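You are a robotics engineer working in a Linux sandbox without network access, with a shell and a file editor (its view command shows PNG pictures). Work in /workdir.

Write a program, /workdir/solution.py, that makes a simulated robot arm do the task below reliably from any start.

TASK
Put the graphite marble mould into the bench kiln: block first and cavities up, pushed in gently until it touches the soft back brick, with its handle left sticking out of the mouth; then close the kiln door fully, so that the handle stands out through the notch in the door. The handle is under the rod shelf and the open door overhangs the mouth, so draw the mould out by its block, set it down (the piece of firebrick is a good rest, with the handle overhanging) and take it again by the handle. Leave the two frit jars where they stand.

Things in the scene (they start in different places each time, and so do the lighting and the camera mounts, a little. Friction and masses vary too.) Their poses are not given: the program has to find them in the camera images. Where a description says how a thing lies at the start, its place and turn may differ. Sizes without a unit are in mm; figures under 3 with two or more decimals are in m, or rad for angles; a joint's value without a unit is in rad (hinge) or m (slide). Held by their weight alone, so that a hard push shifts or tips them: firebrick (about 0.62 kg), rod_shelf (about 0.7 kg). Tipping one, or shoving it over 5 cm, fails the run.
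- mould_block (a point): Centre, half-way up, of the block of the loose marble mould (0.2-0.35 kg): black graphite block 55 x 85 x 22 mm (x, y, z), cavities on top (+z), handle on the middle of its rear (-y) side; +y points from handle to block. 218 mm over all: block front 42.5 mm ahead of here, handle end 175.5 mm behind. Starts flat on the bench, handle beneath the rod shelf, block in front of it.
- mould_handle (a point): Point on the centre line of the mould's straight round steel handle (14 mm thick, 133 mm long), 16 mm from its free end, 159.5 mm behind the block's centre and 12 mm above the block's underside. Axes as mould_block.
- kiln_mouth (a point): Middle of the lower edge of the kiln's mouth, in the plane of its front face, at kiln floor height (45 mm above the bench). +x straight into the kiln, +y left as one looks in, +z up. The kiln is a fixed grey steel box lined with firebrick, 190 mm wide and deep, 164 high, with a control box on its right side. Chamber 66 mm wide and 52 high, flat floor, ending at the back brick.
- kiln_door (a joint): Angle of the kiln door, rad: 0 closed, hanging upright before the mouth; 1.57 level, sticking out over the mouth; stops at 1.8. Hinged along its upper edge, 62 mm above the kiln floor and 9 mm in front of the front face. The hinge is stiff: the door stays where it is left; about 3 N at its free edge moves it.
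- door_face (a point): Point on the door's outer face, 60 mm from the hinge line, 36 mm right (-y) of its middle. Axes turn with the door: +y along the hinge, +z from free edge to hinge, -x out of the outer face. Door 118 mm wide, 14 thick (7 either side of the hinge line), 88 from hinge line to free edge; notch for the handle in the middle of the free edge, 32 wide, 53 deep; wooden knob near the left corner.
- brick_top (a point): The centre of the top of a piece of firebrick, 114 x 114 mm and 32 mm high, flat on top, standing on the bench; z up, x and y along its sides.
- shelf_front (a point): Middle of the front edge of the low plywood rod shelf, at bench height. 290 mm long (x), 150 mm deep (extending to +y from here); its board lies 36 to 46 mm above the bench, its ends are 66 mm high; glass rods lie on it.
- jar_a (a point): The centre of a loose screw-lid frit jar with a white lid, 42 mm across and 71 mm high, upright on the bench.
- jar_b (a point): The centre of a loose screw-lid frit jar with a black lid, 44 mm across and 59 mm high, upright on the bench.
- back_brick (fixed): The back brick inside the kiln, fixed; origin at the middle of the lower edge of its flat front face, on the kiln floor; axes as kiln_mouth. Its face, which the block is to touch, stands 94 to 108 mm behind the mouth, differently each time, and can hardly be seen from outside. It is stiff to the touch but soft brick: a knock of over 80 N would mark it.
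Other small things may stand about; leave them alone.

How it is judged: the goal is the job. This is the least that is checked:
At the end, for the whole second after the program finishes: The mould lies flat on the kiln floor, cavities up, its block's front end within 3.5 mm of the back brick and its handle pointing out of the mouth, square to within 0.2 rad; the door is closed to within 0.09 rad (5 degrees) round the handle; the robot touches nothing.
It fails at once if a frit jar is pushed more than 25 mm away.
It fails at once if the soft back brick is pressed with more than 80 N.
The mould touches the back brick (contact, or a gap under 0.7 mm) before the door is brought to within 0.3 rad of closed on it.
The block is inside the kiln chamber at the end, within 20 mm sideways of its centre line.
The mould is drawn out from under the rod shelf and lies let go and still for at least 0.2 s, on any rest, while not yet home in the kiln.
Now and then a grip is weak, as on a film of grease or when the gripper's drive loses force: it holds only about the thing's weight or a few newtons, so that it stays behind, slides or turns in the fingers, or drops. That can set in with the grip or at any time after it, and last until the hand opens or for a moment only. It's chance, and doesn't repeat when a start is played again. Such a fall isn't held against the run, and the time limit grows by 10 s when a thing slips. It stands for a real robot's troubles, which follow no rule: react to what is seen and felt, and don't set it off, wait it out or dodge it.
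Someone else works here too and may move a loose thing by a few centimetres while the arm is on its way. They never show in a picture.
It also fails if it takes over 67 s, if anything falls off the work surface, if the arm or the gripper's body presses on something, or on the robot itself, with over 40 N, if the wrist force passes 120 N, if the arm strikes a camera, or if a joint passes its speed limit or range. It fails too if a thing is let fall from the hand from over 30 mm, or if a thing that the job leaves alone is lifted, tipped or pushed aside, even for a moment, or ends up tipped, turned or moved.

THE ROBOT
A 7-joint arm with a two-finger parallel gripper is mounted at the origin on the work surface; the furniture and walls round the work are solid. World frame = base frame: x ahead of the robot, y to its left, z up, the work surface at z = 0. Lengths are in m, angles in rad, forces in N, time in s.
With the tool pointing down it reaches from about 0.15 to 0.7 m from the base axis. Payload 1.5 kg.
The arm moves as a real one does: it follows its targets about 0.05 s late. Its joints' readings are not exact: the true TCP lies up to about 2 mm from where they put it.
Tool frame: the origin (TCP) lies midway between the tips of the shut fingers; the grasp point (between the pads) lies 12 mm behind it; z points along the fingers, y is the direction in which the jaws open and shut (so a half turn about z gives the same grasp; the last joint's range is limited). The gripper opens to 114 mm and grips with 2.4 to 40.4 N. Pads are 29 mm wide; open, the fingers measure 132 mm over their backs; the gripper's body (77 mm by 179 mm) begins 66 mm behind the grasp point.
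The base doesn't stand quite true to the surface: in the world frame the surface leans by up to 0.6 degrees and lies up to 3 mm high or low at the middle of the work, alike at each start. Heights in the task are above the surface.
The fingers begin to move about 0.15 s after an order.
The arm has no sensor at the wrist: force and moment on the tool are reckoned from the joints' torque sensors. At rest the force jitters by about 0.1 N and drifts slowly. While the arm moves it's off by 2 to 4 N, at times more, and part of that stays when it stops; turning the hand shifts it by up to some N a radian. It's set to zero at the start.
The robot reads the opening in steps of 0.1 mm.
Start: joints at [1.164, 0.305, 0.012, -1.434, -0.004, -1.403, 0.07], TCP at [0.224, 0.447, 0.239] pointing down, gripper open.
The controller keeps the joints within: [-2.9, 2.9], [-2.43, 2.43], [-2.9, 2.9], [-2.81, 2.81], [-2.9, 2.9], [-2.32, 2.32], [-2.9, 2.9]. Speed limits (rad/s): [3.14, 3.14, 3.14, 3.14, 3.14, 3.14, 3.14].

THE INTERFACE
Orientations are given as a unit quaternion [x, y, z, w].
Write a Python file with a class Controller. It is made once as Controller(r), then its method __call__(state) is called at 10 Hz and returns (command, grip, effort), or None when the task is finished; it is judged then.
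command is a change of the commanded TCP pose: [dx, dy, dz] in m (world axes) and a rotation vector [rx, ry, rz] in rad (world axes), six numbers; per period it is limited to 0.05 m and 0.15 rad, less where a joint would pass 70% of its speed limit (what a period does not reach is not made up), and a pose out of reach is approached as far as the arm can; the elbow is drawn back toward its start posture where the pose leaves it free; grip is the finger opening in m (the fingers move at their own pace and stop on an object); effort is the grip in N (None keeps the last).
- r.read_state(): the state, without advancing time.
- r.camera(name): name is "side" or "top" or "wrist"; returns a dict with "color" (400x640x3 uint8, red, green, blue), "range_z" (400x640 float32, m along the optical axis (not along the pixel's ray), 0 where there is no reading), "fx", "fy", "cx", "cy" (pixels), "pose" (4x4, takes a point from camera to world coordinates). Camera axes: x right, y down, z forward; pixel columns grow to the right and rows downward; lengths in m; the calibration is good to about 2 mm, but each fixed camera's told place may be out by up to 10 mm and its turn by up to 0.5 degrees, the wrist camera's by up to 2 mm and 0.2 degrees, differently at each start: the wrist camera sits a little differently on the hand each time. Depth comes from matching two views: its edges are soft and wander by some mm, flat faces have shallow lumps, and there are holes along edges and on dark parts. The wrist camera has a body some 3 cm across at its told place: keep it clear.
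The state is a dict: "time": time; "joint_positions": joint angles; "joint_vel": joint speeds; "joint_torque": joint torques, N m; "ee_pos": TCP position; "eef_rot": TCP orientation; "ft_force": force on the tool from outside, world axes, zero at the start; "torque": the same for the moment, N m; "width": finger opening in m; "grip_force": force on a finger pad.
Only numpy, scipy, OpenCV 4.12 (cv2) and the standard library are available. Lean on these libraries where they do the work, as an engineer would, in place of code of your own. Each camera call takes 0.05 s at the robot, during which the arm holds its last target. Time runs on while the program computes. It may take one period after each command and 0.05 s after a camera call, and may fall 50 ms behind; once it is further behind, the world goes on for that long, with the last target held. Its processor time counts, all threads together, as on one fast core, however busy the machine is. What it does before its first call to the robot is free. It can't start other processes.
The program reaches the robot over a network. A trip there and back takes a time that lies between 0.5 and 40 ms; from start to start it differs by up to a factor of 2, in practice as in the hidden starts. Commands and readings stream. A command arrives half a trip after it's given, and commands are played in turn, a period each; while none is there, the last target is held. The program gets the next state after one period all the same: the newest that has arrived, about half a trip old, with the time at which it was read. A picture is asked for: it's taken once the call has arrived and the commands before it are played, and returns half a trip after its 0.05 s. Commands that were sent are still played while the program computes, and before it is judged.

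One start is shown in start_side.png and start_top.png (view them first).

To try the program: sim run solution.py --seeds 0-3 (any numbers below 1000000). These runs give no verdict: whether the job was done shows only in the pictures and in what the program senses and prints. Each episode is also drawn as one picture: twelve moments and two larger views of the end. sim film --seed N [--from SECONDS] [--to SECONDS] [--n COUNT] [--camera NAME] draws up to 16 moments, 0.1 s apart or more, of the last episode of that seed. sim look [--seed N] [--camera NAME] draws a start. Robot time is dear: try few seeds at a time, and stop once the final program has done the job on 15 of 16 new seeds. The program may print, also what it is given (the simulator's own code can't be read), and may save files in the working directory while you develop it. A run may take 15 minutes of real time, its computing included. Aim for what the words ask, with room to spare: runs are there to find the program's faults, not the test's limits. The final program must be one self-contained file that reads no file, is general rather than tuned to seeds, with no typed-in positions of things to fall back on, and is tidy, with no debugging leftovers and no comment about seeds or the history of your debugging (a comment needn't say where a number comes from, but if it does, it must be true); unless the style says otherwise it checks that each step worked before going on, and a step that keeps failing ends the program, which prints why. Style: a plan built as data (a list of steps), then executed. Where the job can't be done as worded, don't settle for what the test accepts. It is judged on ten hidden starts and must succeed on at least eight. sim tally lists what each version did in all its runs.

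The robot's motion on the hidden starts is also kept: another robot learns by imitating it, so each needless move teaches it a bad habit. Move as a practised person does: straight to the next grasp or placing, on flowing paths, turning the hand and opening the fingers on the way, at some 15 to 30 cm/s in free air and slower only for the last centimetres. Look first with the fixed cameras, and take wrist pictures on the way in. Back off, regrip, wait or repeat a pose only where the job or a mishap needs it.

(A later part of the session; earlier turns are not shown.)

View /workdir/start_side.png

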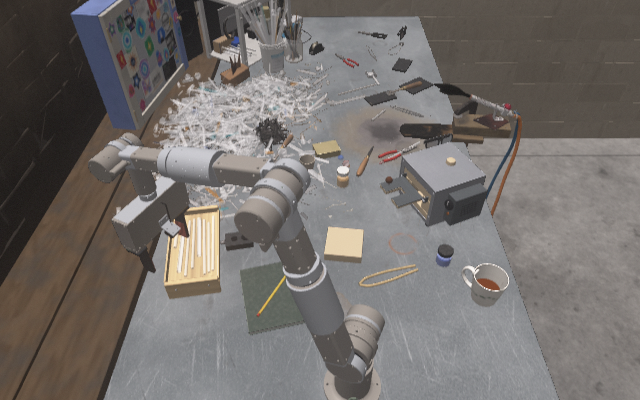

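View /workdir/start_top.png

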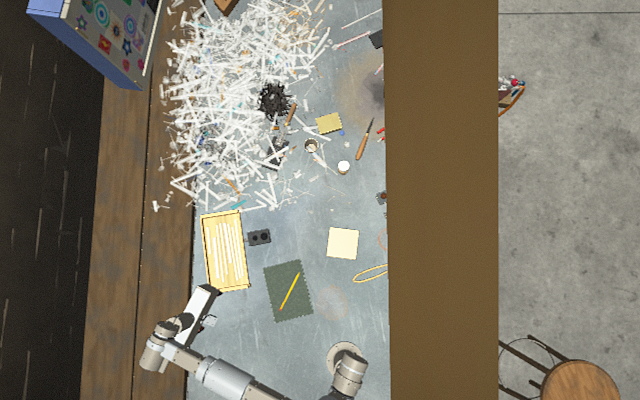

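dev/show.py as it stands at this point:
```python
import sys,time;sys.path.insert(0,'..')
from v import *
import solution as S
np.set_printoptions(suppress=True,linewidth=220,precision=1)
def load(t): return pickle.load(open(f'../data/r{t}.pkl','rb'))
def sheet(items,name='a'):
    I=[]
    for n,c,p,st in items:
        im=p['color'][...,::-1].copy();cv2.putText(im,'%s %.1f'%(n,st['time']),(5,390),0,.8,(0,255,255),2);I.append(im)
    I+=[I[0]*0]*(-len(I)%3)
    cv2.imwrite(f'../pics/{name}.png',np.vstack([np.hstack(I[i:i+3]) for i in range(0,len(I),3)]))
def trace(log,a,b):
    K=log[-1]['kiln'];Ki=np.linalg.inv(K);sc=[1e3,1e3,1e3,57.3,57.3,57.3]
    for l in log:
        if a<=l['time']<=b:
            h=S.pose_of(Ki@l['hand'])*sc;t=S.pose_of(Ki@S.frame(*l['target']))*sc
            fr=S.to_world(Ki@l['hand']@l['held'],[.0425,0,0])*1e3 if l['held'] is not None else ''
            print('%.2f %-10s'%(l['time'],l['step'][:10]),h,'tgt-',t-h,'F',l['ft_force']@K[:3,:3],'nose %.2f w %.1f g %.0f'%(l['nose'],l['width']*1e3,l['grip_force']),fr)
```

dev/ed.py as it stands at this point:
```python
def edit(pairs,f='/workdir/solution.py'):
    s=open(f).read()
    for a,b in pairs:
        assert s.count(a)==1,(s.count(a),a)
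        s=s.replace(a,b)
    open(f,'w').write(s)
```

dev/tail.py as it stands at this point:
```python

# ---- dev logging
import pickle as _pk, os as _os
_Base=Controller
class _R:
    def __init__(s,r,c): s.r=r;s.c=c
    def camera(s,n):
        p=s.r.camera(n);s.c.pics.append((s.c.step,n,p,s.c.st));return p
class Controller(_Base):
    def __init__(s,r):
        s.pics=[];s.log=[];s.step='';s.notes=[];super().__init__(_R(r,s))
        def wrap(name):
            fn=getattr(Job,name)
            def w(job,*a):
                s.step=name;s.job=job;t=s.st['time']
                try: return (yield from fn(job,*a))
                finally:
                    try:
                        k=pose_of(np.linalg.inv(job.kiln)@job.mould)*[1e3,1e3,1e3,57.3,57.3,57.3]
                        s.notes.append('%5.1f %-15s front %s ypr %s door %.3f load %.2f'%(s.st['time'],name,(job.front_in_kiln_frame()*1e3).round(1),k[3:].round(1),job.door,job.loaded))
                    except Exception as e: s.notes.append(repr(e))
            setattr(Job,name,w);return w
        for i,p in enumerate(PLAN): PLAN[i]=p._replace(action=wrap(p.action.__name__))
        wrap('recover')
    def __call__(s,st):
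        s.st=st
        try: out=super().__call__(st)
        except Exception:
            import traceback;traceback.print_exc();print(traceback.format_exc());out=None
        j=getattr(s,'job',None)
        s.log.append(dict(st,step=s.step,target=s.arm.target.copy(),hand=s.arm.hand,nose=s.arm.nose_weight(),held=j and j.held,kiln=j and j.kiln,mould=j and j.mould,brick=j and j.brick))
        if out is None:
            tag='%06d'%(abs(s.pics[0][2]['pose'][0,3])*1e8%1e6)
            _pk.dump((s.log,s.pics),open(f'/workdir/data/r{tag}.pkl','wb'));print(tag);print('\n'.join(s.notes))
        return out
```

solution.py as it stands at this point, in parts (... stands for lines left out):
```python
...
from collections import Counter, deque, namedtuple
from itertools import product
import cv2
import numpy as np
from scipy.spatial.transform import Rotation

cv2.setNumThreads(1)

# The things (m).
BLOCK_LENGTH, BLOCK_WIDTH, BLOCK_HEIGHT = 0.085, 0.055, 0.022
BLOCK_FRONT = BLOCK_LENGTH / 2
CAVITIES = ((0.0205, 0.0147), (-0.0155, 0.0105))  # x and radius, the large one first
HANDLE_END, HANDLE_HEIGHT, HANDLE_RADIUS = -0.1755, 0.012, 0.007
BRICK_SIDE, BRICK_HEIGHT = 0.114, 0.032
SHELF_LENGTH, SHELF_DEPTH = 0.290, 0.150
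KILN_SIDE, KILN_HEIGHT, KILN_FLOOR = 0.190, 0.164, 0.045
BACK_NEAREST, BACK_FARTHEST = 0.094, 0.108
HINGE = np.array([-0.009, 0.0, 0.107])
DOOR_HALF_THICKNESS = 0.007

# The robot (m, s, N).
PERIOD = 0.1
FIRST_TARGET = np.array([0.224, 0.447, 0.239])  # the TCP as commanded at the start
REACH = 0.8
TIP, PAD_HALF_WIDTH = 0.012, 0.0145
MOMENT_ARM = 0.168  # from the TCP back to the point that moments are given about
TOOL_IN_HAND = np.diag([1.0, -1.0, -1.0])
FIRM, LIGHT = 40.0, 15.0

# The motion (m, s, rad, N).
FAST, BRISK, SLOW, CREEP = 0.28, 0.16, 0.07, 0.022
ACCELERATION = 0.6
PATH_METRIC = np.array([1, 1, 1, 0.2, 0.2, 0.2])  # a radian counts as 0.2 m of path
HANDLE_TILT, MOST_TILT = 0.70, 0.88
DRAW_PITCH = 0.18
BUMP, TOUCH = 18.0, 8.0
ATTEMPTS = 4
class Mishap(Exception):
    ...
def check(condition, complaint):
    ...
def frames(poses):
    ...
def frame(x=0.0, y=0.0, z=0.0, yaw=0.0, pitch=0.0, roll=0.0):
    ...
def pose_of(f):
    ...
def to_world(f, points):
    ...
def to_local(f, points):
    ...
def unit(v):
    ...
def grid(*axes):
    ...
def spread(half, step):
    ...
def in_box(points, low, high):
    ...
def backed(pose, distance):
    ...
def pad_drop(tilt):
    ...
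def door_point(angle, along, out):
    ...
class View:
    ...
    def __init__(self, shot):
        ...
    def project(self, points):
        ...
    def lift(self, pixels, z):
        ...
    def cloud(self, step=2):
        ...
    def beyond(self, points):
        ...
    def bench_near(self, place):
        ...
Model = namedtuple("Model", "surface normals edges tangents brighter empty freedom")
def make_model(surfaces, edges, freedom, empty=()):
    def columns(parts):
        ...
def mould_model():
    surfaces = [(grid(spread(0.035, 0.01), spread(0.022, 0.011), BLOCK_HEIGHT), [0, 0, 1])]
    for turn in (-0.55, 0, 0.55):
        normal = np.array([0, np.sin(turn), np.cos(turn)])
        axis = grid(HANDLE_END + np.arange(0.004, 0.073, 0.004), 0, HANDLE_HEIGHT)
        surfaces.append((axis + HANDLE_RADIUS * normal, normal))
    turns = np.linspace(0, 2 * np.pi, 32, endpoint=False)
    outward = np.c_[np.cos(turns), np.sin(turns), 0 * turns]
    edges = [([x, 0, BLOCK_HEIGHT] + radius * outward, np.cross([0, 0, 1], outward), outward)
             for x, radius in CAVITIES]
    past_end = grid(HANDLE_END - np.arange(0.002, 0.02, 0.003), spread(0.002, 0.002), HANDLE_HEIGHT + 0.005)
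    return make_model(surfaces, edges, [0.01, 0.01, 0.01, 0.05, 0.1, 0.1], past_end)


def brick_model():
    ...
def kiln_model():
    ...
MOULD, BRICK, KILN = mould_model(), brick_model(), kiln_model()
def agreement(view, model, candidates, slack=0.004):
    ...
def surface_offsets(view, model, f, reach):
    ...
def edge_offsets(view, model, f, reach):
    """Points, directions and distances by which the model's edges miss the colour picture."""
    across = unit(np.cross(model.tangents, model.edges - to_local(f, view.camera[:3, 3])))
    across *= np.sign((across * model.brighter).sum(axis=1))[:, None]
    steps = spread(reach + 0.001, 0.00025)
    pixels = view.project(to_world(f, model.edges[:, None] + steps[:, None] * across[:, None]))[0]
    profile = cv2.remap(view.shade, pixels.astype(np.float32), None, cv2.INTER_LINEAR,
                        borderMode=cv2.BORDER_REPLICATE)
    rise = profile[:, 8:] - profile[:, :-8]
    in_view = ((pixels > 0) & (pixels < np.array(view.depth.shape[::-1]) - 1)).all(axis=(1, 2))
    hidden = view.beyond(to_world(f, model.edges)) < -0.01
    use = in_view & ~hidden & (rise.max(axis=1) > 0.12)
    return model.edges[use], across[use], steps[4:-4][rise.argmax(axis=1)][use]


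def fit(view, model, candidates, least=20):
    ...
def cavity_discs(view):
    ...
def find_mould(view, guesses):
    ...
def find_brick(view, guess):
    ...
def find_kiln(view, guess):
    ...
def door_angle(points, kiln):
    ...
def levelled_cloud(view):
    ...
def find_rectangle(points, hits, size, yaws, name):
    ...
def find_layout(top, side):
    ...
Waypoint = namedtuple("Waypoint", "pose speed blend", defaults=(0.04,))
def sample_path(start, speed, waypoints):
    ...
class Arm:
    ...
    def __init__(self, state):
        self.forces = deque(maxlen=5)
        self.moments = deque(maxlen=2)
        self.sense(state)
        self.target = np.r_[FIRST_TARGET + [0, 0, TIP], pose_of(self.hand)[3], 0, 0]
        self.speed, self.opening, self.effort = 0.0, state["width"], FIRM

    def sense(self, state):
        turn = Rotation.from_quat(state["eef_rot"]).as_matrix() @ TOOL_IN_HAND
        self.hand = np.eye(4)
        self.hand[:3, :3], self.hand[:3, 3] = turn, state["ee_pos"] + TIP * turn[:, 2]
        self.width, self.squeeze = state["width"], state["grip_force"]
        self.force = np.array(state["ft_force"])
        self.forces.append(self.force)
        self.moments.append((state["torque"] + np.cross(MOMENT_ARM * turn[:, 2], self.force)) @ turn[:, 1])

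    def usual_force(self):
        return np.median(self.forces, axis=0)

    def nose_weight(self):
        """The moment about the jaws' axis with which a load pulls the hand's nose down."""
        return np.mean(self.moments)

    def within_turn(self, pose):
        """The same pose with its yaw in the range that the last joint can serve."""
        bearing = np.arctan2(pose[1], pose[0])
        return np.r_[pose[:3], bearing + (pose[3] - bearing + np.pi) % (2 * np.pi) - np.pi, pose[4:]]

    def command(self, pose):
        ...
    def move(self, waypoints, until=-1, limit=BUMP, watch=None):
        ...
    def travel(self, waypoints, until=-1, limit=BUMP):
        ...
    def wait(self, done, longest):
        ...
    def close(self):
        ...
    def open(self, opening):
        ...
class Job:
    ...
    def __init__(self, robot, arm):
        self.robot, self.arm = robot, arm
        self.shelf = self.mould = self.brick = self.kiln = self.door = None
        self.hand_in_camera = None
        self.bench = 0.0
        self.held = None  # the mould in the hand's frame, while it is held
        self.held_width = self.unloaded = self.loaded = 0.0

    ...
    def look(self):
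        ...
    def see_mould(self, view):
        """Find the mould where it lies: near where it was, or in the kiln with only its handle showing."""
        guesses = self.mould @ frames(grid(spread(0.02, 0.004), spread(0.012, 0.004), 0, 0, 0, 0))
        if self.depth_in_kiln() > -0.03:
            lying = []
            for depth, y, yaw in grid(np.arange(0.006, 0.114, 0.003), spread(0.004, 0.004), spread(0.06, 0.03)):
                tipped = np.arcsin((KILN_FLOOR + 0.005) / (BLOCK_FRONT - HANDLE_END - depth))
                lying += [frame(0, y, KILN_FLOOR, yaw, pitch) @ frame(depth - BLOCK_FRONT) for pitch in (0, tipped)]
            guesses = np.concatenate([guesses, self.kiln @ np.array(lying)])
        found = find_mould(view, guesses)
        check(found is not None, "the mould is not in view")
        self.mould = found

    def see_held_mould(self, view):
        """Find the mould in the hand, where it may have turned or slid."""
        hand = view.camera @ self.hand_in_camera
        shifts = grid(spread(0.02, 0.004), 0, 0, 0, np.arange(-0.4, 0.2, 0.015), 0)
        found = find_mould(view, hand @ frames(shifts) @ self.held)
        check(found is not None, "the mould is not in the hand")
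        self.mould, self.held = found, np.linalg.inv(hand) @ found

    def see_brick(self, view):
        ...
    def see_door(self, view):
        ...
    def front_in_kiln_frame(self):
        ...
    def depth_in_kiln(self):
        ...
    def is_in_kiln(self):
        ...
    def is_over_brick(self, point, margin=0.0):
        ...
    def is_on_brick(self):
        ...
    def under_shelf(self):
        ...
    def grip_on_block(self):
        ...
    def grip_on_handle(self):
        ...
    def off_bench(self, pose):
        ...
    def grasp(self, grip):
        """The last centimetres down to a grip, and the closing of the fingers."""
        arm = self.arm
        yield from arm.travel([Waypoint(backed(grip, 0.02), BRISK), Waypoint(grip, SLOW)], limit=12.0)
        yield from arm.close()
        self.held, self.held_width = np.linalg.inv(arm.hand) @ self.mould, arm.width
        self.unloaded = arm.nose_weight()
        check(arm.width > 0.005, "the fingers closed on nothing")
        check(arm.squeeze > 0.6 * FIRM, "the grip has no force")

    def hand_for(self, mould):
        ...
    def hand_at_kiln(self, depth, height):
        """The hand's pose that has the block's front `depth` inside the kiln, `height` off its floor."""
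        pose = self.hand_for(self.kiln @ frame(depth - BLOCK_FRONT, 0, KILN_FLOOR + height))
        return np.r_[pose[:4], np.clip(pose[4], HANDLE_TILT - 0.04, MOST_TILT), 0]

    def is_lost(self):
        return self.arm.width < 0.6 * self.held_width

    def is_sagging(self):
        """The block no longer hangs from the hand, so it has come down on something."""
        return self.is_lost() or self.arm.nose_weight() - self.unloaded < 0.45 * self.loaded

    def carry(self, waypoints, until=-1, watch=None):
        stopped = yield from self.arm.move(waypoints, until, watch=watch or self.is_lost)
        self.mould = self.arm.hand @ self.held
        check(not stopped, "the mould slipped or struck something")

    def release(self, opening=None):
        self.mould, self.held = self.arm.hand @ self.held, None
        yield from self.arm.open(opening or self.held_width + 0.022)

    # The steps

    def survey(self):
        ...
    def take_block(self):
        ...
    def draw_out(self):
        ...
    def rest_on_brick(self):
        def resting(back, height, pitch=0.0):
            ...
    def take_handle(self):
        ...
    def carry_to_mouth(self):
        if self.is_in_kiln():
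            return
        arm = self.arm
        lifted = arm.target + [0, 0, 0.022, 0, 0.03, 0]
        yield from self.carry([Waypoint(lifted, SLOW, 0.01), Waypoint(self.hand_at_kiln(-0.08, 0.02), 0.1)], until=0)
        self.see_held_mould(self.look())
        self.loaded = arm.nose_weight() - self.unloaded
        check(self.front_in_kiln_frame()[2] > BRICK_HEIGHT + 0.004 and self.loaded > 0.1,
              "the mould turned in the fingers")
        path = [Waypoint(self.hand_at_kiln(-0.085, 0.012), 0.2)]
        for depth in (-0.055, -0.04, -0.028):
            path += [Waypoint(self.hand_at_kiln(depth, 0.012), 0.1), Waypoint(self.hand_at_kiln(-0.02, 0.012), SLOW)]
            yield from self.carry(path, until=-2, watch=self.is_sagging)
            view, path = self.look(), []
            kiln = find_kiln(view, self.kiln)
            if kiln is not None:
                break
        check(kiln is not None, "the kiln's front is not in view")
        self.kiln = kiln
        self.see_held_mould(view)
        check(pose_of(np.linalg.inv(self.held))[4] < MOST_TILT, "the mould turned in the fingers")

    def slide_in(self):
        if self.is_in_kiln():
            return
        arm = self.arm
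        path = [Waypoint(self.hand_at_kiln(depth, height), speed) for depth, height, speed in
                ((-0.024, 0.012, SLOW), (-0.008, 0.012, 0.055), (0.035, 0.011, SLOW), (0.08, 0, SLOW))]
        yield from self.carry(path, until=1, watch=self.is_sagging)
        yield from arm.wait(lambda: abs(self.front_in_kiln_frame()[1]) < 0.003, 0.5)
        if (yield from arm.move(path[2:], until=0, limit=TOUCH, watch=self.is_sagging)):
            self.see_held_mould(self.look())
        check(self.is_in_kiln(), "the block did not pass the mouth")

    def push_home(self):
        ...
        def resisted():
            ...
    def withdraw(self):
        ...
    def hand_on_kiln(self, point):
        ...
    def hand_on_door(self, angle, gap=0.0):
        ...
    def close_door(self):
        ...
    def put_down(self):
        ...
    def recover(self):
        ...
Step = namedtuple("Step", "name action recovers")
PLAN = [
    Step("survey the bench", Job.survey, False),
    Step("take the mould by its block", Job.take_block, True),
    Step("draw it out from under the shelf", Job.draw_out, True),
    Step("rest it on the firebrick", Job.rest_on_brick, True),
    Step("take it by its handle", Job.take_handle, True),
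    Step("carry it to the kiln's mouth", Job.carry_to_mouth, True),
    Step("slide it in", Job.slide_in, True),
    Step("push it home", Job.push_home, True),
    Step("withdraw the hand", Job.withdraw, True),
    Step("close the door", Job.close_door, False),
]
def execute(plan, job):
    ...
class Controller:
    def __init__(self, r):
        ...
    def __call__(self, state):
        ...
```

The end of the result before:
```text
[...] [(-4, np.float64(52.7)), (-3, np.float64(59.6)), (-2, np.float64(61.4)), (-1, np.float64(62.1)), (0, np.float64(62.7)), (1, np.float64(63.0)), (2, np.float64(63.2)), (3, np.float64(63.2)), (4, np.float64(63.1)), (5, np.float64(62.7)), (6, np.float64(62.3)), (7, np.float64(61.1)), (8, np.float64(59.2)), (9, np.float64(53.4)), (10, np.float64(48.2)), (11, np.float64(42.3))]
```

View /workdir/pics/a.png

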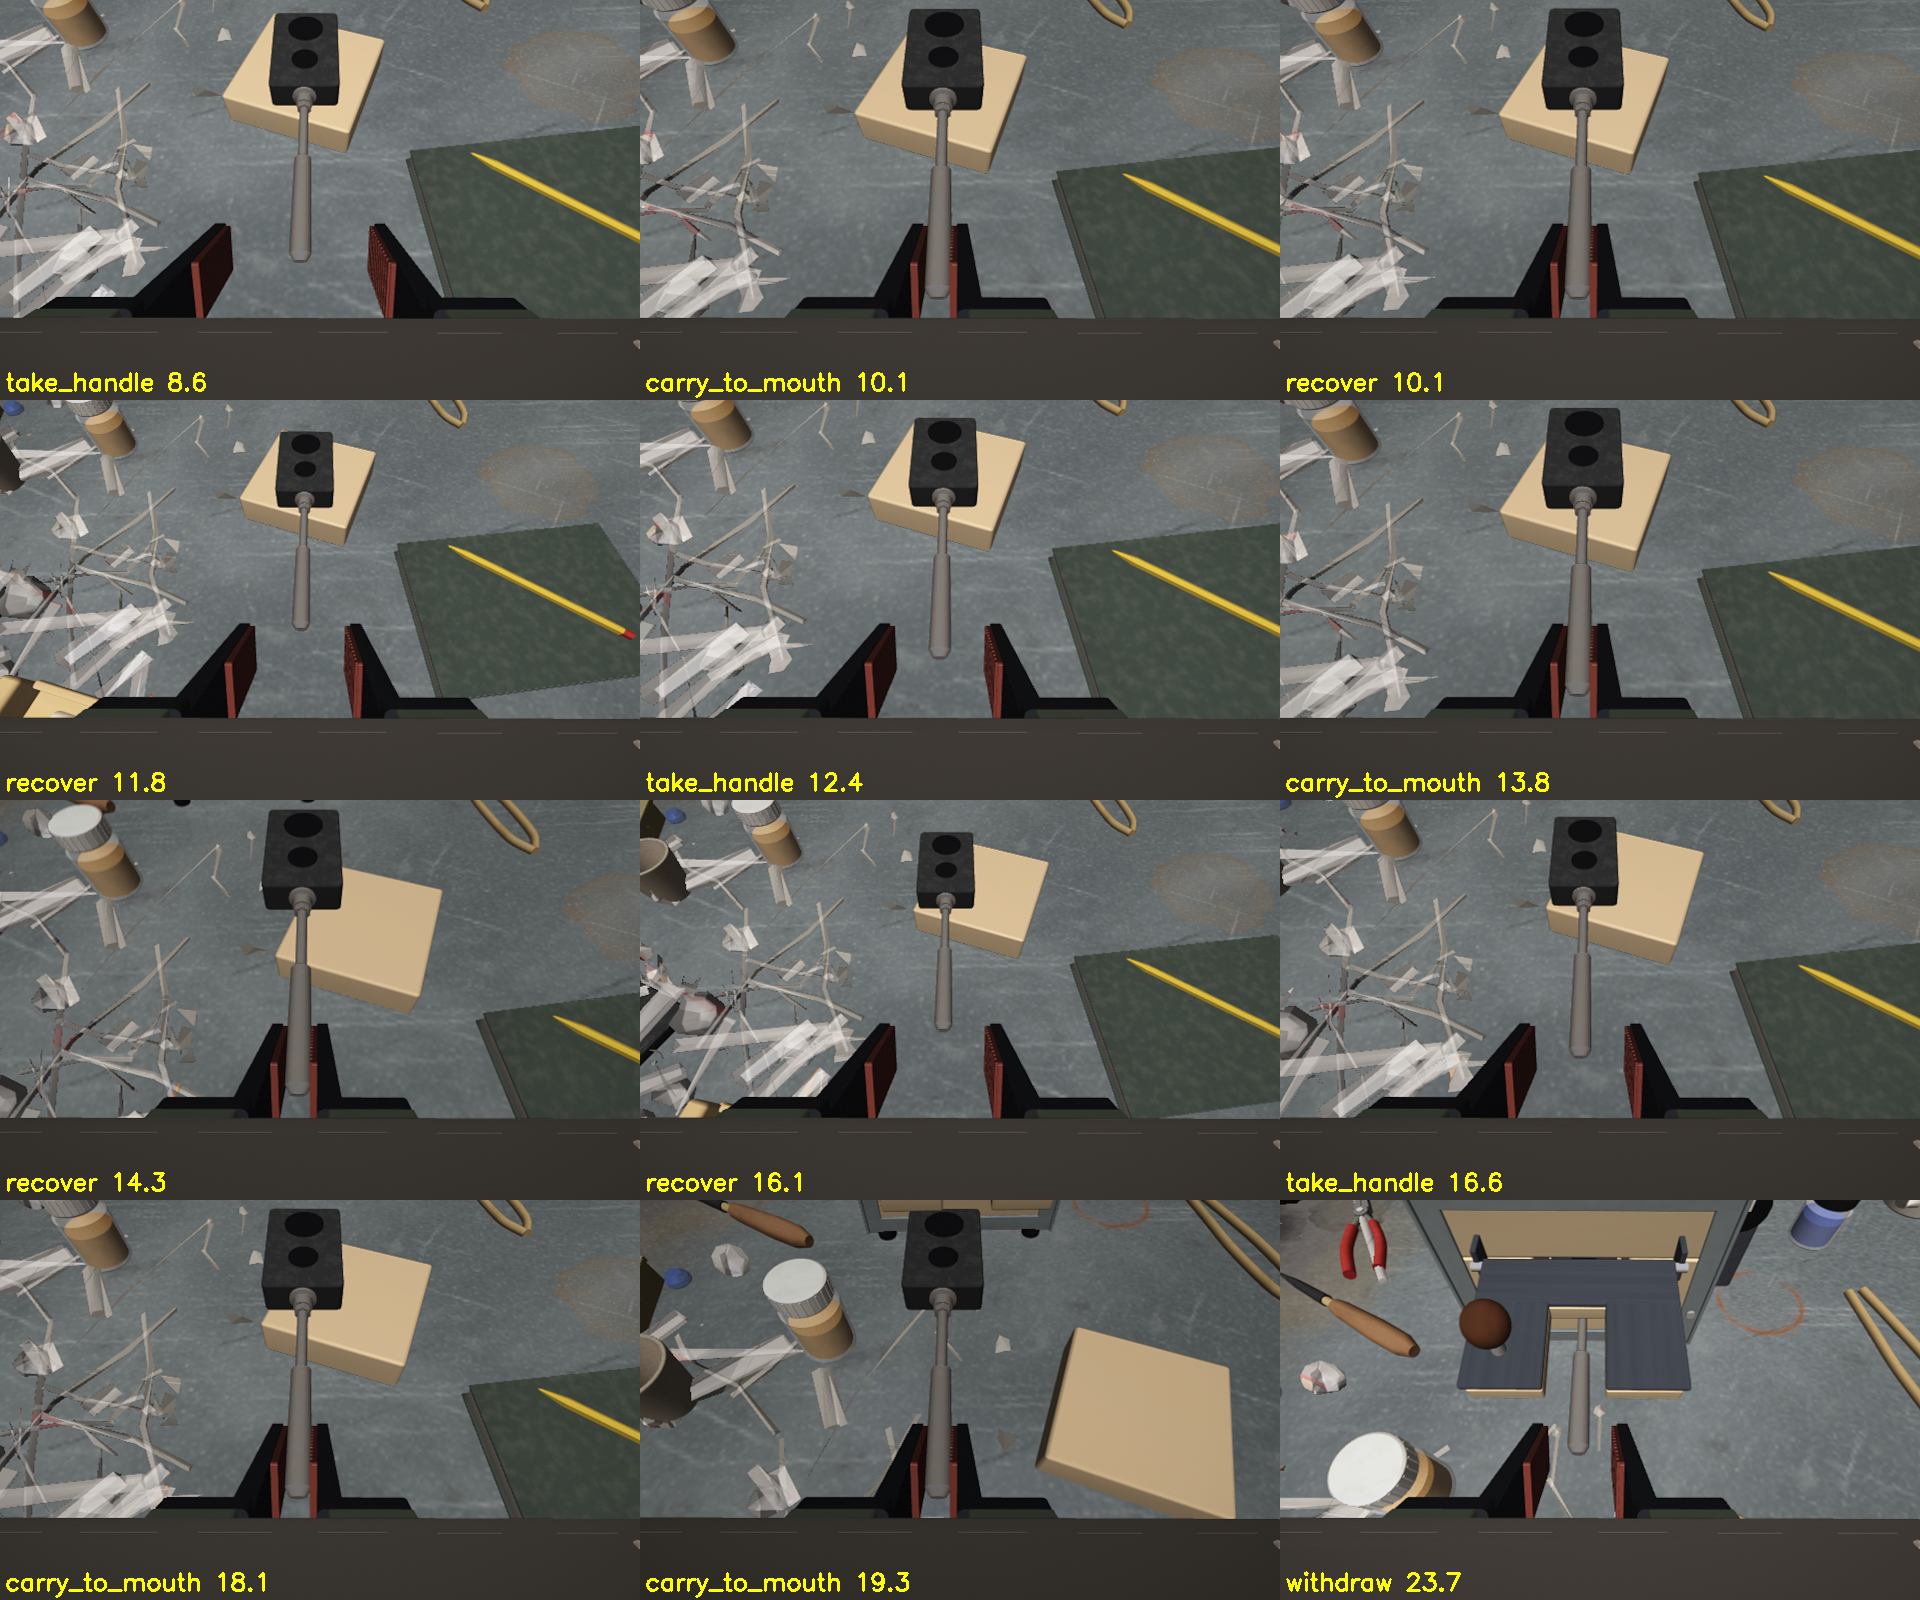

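```bash
cd /workdir/dev; python3 - <<'E'
from show import *
for tag in('530514','079121','011156'):
  l,p=load(tag);K=l[-1]['kiln'];n,c,q,st=[x for x in p if x[0]=='withdraw'][0];v=S.View(q)
  C=K@S.frames(S.grid(np.arange(.04,.07,.002),[0,.002,.004],.045,0,0,0));a,b=S.agreement(v,S.MOULD,C);print(a.reshape(-1,3).T,b.reshape(-1,3).T,sep='\n')
  f=C[np.argmax(a-2*b)];print(S.pose_of(np.linalg.inv(K)@f)*1e3)
  for m in(S.surface_offsets,S.edge_offsets):
    P,D,o=m(v,S.MOULD,f,.005);print(len(o),o*1e3)
E
```

```text
[[34 34 36 36 38 38 40 40 42 42 40 39 37 36 34 33]
 [42 42 45 44 48 46 50 49 53 48 50 45 47 42 44 39]
 [28 29 30 31 32 33 34 35 35 35 34 34 32 32 30 30]]
[[19 20 17 18 15 16 13 14 12 12 16 18 23 26 28 33]
 [12 11  9  9  6  7  4  4  1  6  7 12 13 21 19 27]
 [19 20 17 17 14 15 12 13 12 13 15 17 20 24 26 29]]
[56.  2. 45. -0. -0. -0.]
54 [-2.6 -1.8 -0.9 -1.  -0.9 -0.8 -1.5  0.1 -0.1 -1.4 -2.3 -1.6 -1.5 -0.9 -1.1 -0.3 -0.8 -1.2 -2.5 -1.3 -1.3 -0.1 -0.7 -1.3 -1.  -1.4 -1.9 -1.4 -0.3 -2.9 -2.2 -0.6 -0.5 -1.  -1.5 -3.  -1.9 -1.2 -0.1 -1.1 -1.5  0.8 -1.6
 -1.3 -1.1 -0.6 -1.1 -1.8 -0.9 -2.5 -2.  -1.8 -2.9 -2.5]
3 [1.2 3.8 1.2]
[[29 31 32 33 34 35 36 37 38 39 40 40 39 38 37 36]
 [37 39 40 42 43 45 46 48 48 50 51 51 51 48 49 45]
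 [27 29 29 31 31 33 33 35 35 37 37 37 37 36 35 33]]
[[22 23 19 21 17 19 15 17 13 15 12 14 15 19 20 26]
 [17 15 14 12 11  9  8  6  6  4  3  3  6  9 10 18]
 [23 24 21 22 19 20 17 18 14 16 12 16 16 19 21 28]]
[60.  2. 45. -0. -0. -0.]
54 [-3.8 -1.3 -0.1  0.  -1.4 -1.2 -0.8 -0.7 -1.3 -0.8 -1.  -0.3  0.4 -0.1 -0.7 -0.1 -1.3 -2.  -4.3 -0.1 -0.5 -0.9 -1.9 -0.  -0.6 -0.  -0.6  0.1 -0.2 -2.  -0.2 -1.1 -1.  -1.  -2.1 -2.  -2.6  0.3 -0.5  0.   0.1 -0.6 -1.4
 -0.9 -0.  -0.6 -1.8 -1.5 -0.7 -1.1 -0.9 -1.4 -5.7 -2.3]
0 []
[[31 33 33 35 35 37 36 37 34 36 32 35 31 33 29 32]
 [46 48 49 51 52 54 52 52 49 50 47 47 45 44 42 41]
 [38 38 40 40 42 42 42 42 40 39 37 37 34 34 31 31]]
[[22 19 20 17 18 16 17 18 22 22 29 27 33 34 39 38]
 [ 8  6  5  3  2  0  2  4  8  9 14 15 20 22 26 29]
 [16 14 13 12 11 11 11 12 16 19 23 25 30 32 37 39]]
[50.  2. 45. -0. -0. -0.]
54 [-2.4 -0.6 -0.6 -1.1  0.3 -0.4 -1.2 -0.9 -0.8 -0.8 -1.8 -0.5 -2.5 -1.1 -2.7 -2.2 -1.6 -2.2 -1.5 -1.1  0.5 -0.9 -0.8 -0.8  0.1 -1.7 -1.8 -1.2 -0.5 -1.1 -2.2 -1.6 -1.2 -1.6 -0.6 -1.9 -0.9 -0.1 -0.6  0.6 -0.  -1.  -0.3
 -0.6 -0.6 -0.5 -0.7  0.1 -0.1 -0.2 -1.1  0.   0.1 -1.4]
0 []
```

```bash
cd /workdir/dev; python3 - <<'E'
from ed import edit
s=open('../solution.py').read()
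def between(a,b): return s[s.index(a):s.index(b)]
edit([
("MOMENT_ARM = 0.168  # from the TCP back to the point that moments are given about\n",""),
("        self.moments = deque(maxlen=2)\n",""),
("""        self.moments.append((state["torque"] + np.cross(MOMENT_ARM * turn[:, 2], self.force)) @ turn[:, 1])\n""",""),
(between("    def nose_weight","    def within_turn"),""),
("self.held_width = self.unloaded = self.loaded = 0.0","self.held_width = 0.0"),
("HANDLE_RADIUS = -0.1755, 0.012, 0.007","HANDLE_RADIUS = -0.1755, 0.012, 0.0065"),
("(-0.55, 0, 0.55)","(-0.4, 0, 0.4)"),
("np.arange(0.004, 0.073, 0.004)","np.arange(0.003, 0.073, 0.004)"),
("np.arange(0.002, 0.02, 0.003), spread","np.arange(0.004, 0.02, 0.003), spread"),
("    use = in_view & ~hidden & (rise.max(axis=1) > 0.12)\n","    use = in_view & ~hidden & (rise.max(axis=1) > 0.12)\n    use &= use.sum() >= 14  # a few stray edges would only mislead\n"),
("[0.01, 0.01, 0.01, 0.05, 0.1, 0.1]","[0.005, 0.005, 0.005, 0.04, 0.04, 0.04]"),
(between("            lying = []","        found = find_mould(view, guesses)"),
"""            lying = []
            for depth in np.arange(0.006, 0.114, 0.003):
                tipped = np.arcsin((KILN_FLOOR + 0.005) / (BLOCK_FRONT - HANDLE_END - depth))
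                sills = frames(grid(0, spread(0.005, 0.0025), KILN_FLOOR, spread(0.06, 0.03), [0, tipped], 0))
                lying.append(self.kiln @ sills @ frame(depth - BLOCK_FRONT))
            guesses = np.concatenate([guesses, *lying])
"""),
("spread(0.02, 0.004), spread(0.012, 0.004), 0, 0, 0, 0))","spread(0.02, 0.002), spread(0.012, 0.002), 0, 0, 0, 0))"),
("        shifts = grid(spread(0.02, 0.004), 0, 0, 0, np.arange(-0.4, 0.2, 0.015), 0)\n        found = find_mould(view, hand @ frames(shifts) @ self.held)",
 "        turns = frames(grid(0, 0, 0, 0, np.arange(-0.39, 0.2, 0.015), 0))\n        slides = frames(grid(np.arange(-0.042, 0.016, 0.003), 0, 0, 0, 0, 0))\n        found = find_mould(view, (hand @ turns[:, None] @ self.held @ slides).reshape(-1, 4, 4))"),
("""        self.held, self.held_width = np.linalg.inv(arm.hand) @ self.mould, arm.width
        self.unloaded = arm.nose_weight()
""","""        x, _, z, _, pitch, _ = pose_of(np.linalg.inv(arm.hand) @ self.mould)
        self.held, self.held_width = frame(x, 0, z, 0, pitch), arm.width  # the jaws centre and square it
"""),
(between("    def is_sagging","    def release"),'''    def is_slack(self):
        return self.is_lost() or self.arm.squeeze < 0.5 * FIRM

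    def carry(self, waypoints, until=-1):
        stopped = yield from self.arm.move(waypoints, until, watch=self.is_slack)
        self.mould = self.arm.hand @ self.held
        check(not stopped, "the grip failed" if self.is_slack() else "the mould struck something")

'''),
("""        self.loaded = arm.nose_weight() - self.unloaded
        check(self.front_in_kiln_frame()[2] > BRICK_HEIGHT + 0.004 and self.loaded > 0.1,
              "the mould turned in the fingers")
""","""        check(to_world(self.mould, [BLOCK_FRONT, 0, 0])[2] > self.brick[2, 3] + 0.006, "the block did not lift")
"""),
("until=-2, watch=self.is_sagging)","until=-2)"),
("(0.035, 0.011, SLOW), (0.08, 0, SLOW))]","(0.018, 0.012, SLOW), (0.08, 0, SLOW))]"),
("until=1, watch=self.is_sagging)","until=1)"),
("""        if (yield from arm.move(path[2:], until=0, limit=TOUCH, watch=self.is_sagging)):
            self.see_held_mould(self.look())
""","""        yield from arm.move(path[2:], until=0, limit=TOUCH)
        self.see_held_mould(self.look())
"""),
])
edit([(" load %.2f'","'"),(",job.loaded",""),("nose=s.arm.nose_weight()","nose=0")],'tail.py')
E
python3 - <<'E'
from show import *
for tag in('530514','079121','011156'):
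  l,p=load(tag);K=l[-1]['kiln']
  for n,c,q,st in p:
    if n=='withdraw' or (tag=='530514' and 24<st['time']<27):
      j=S.Job(None,None);j.kiln=K;j.mould=j.kiln@S.frame(.0997-.0425,0,.045);t=time.process_time();j.see_mould(S.View(q));print(tag,n,j.front_in_kiln_frame()*1e3,S.pose_of(np.linalg.inv(K)@j.mould)[3:]*57.3,S.agreement(S.View(q),S.MOULD,j.mould[None]),time.process_time()-t)
E
```

```text
530514 withdraw [99.7  2.4 42.2] [ 0.2 -0.6 -0. ] (array([53]), array([0])) 0.07304235599999997
530514 recover [99.   0.5 43.5] [-0.3 -0.3 -0. ] (array([54]), array([0])) 0.05168057599999987
530514 take_handle [99.7  0.2 42.3] [-0.4 -0.7 -0. ] (array([54]), array([0])) 0.04708393500000008
530514 recover [99.7 -2.5 42.9] [-1.4 -0.5  0.1] (array([54]), array([0])) 0.048553221000000146
530514 take_handle [99.7  3.3 43.3] [ 0.5 -0.3 -0. ] (array([54]), array([0])) 0.0501414389999999
530514 recover [99.7  0.3 42.4] [-0.4 -0.6  0.1] (array([52]), array([0])) 0.051698047999999996
530514 take_handle [99.7 -0.9 43.2] [-0.8 -0.4  0. ] (array([54]), array([0])) 0.05178554199999996
530514 withdraw [99.7 -3.4 42.8] [-1.1 -0.5  0.1] (array([54]), array([0])) 0.051991847000000035
079121 withdraw [101.7   1.4  43.2] [-0.3 -0.4  0. ] (array([54]), array([0])) 0.04902617099999995
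011156 withdraw [91.7  3.8 42.1] [ 0.4 -0.8 -0.1] (array([54]), array([0])) 0.04012552799999991
```

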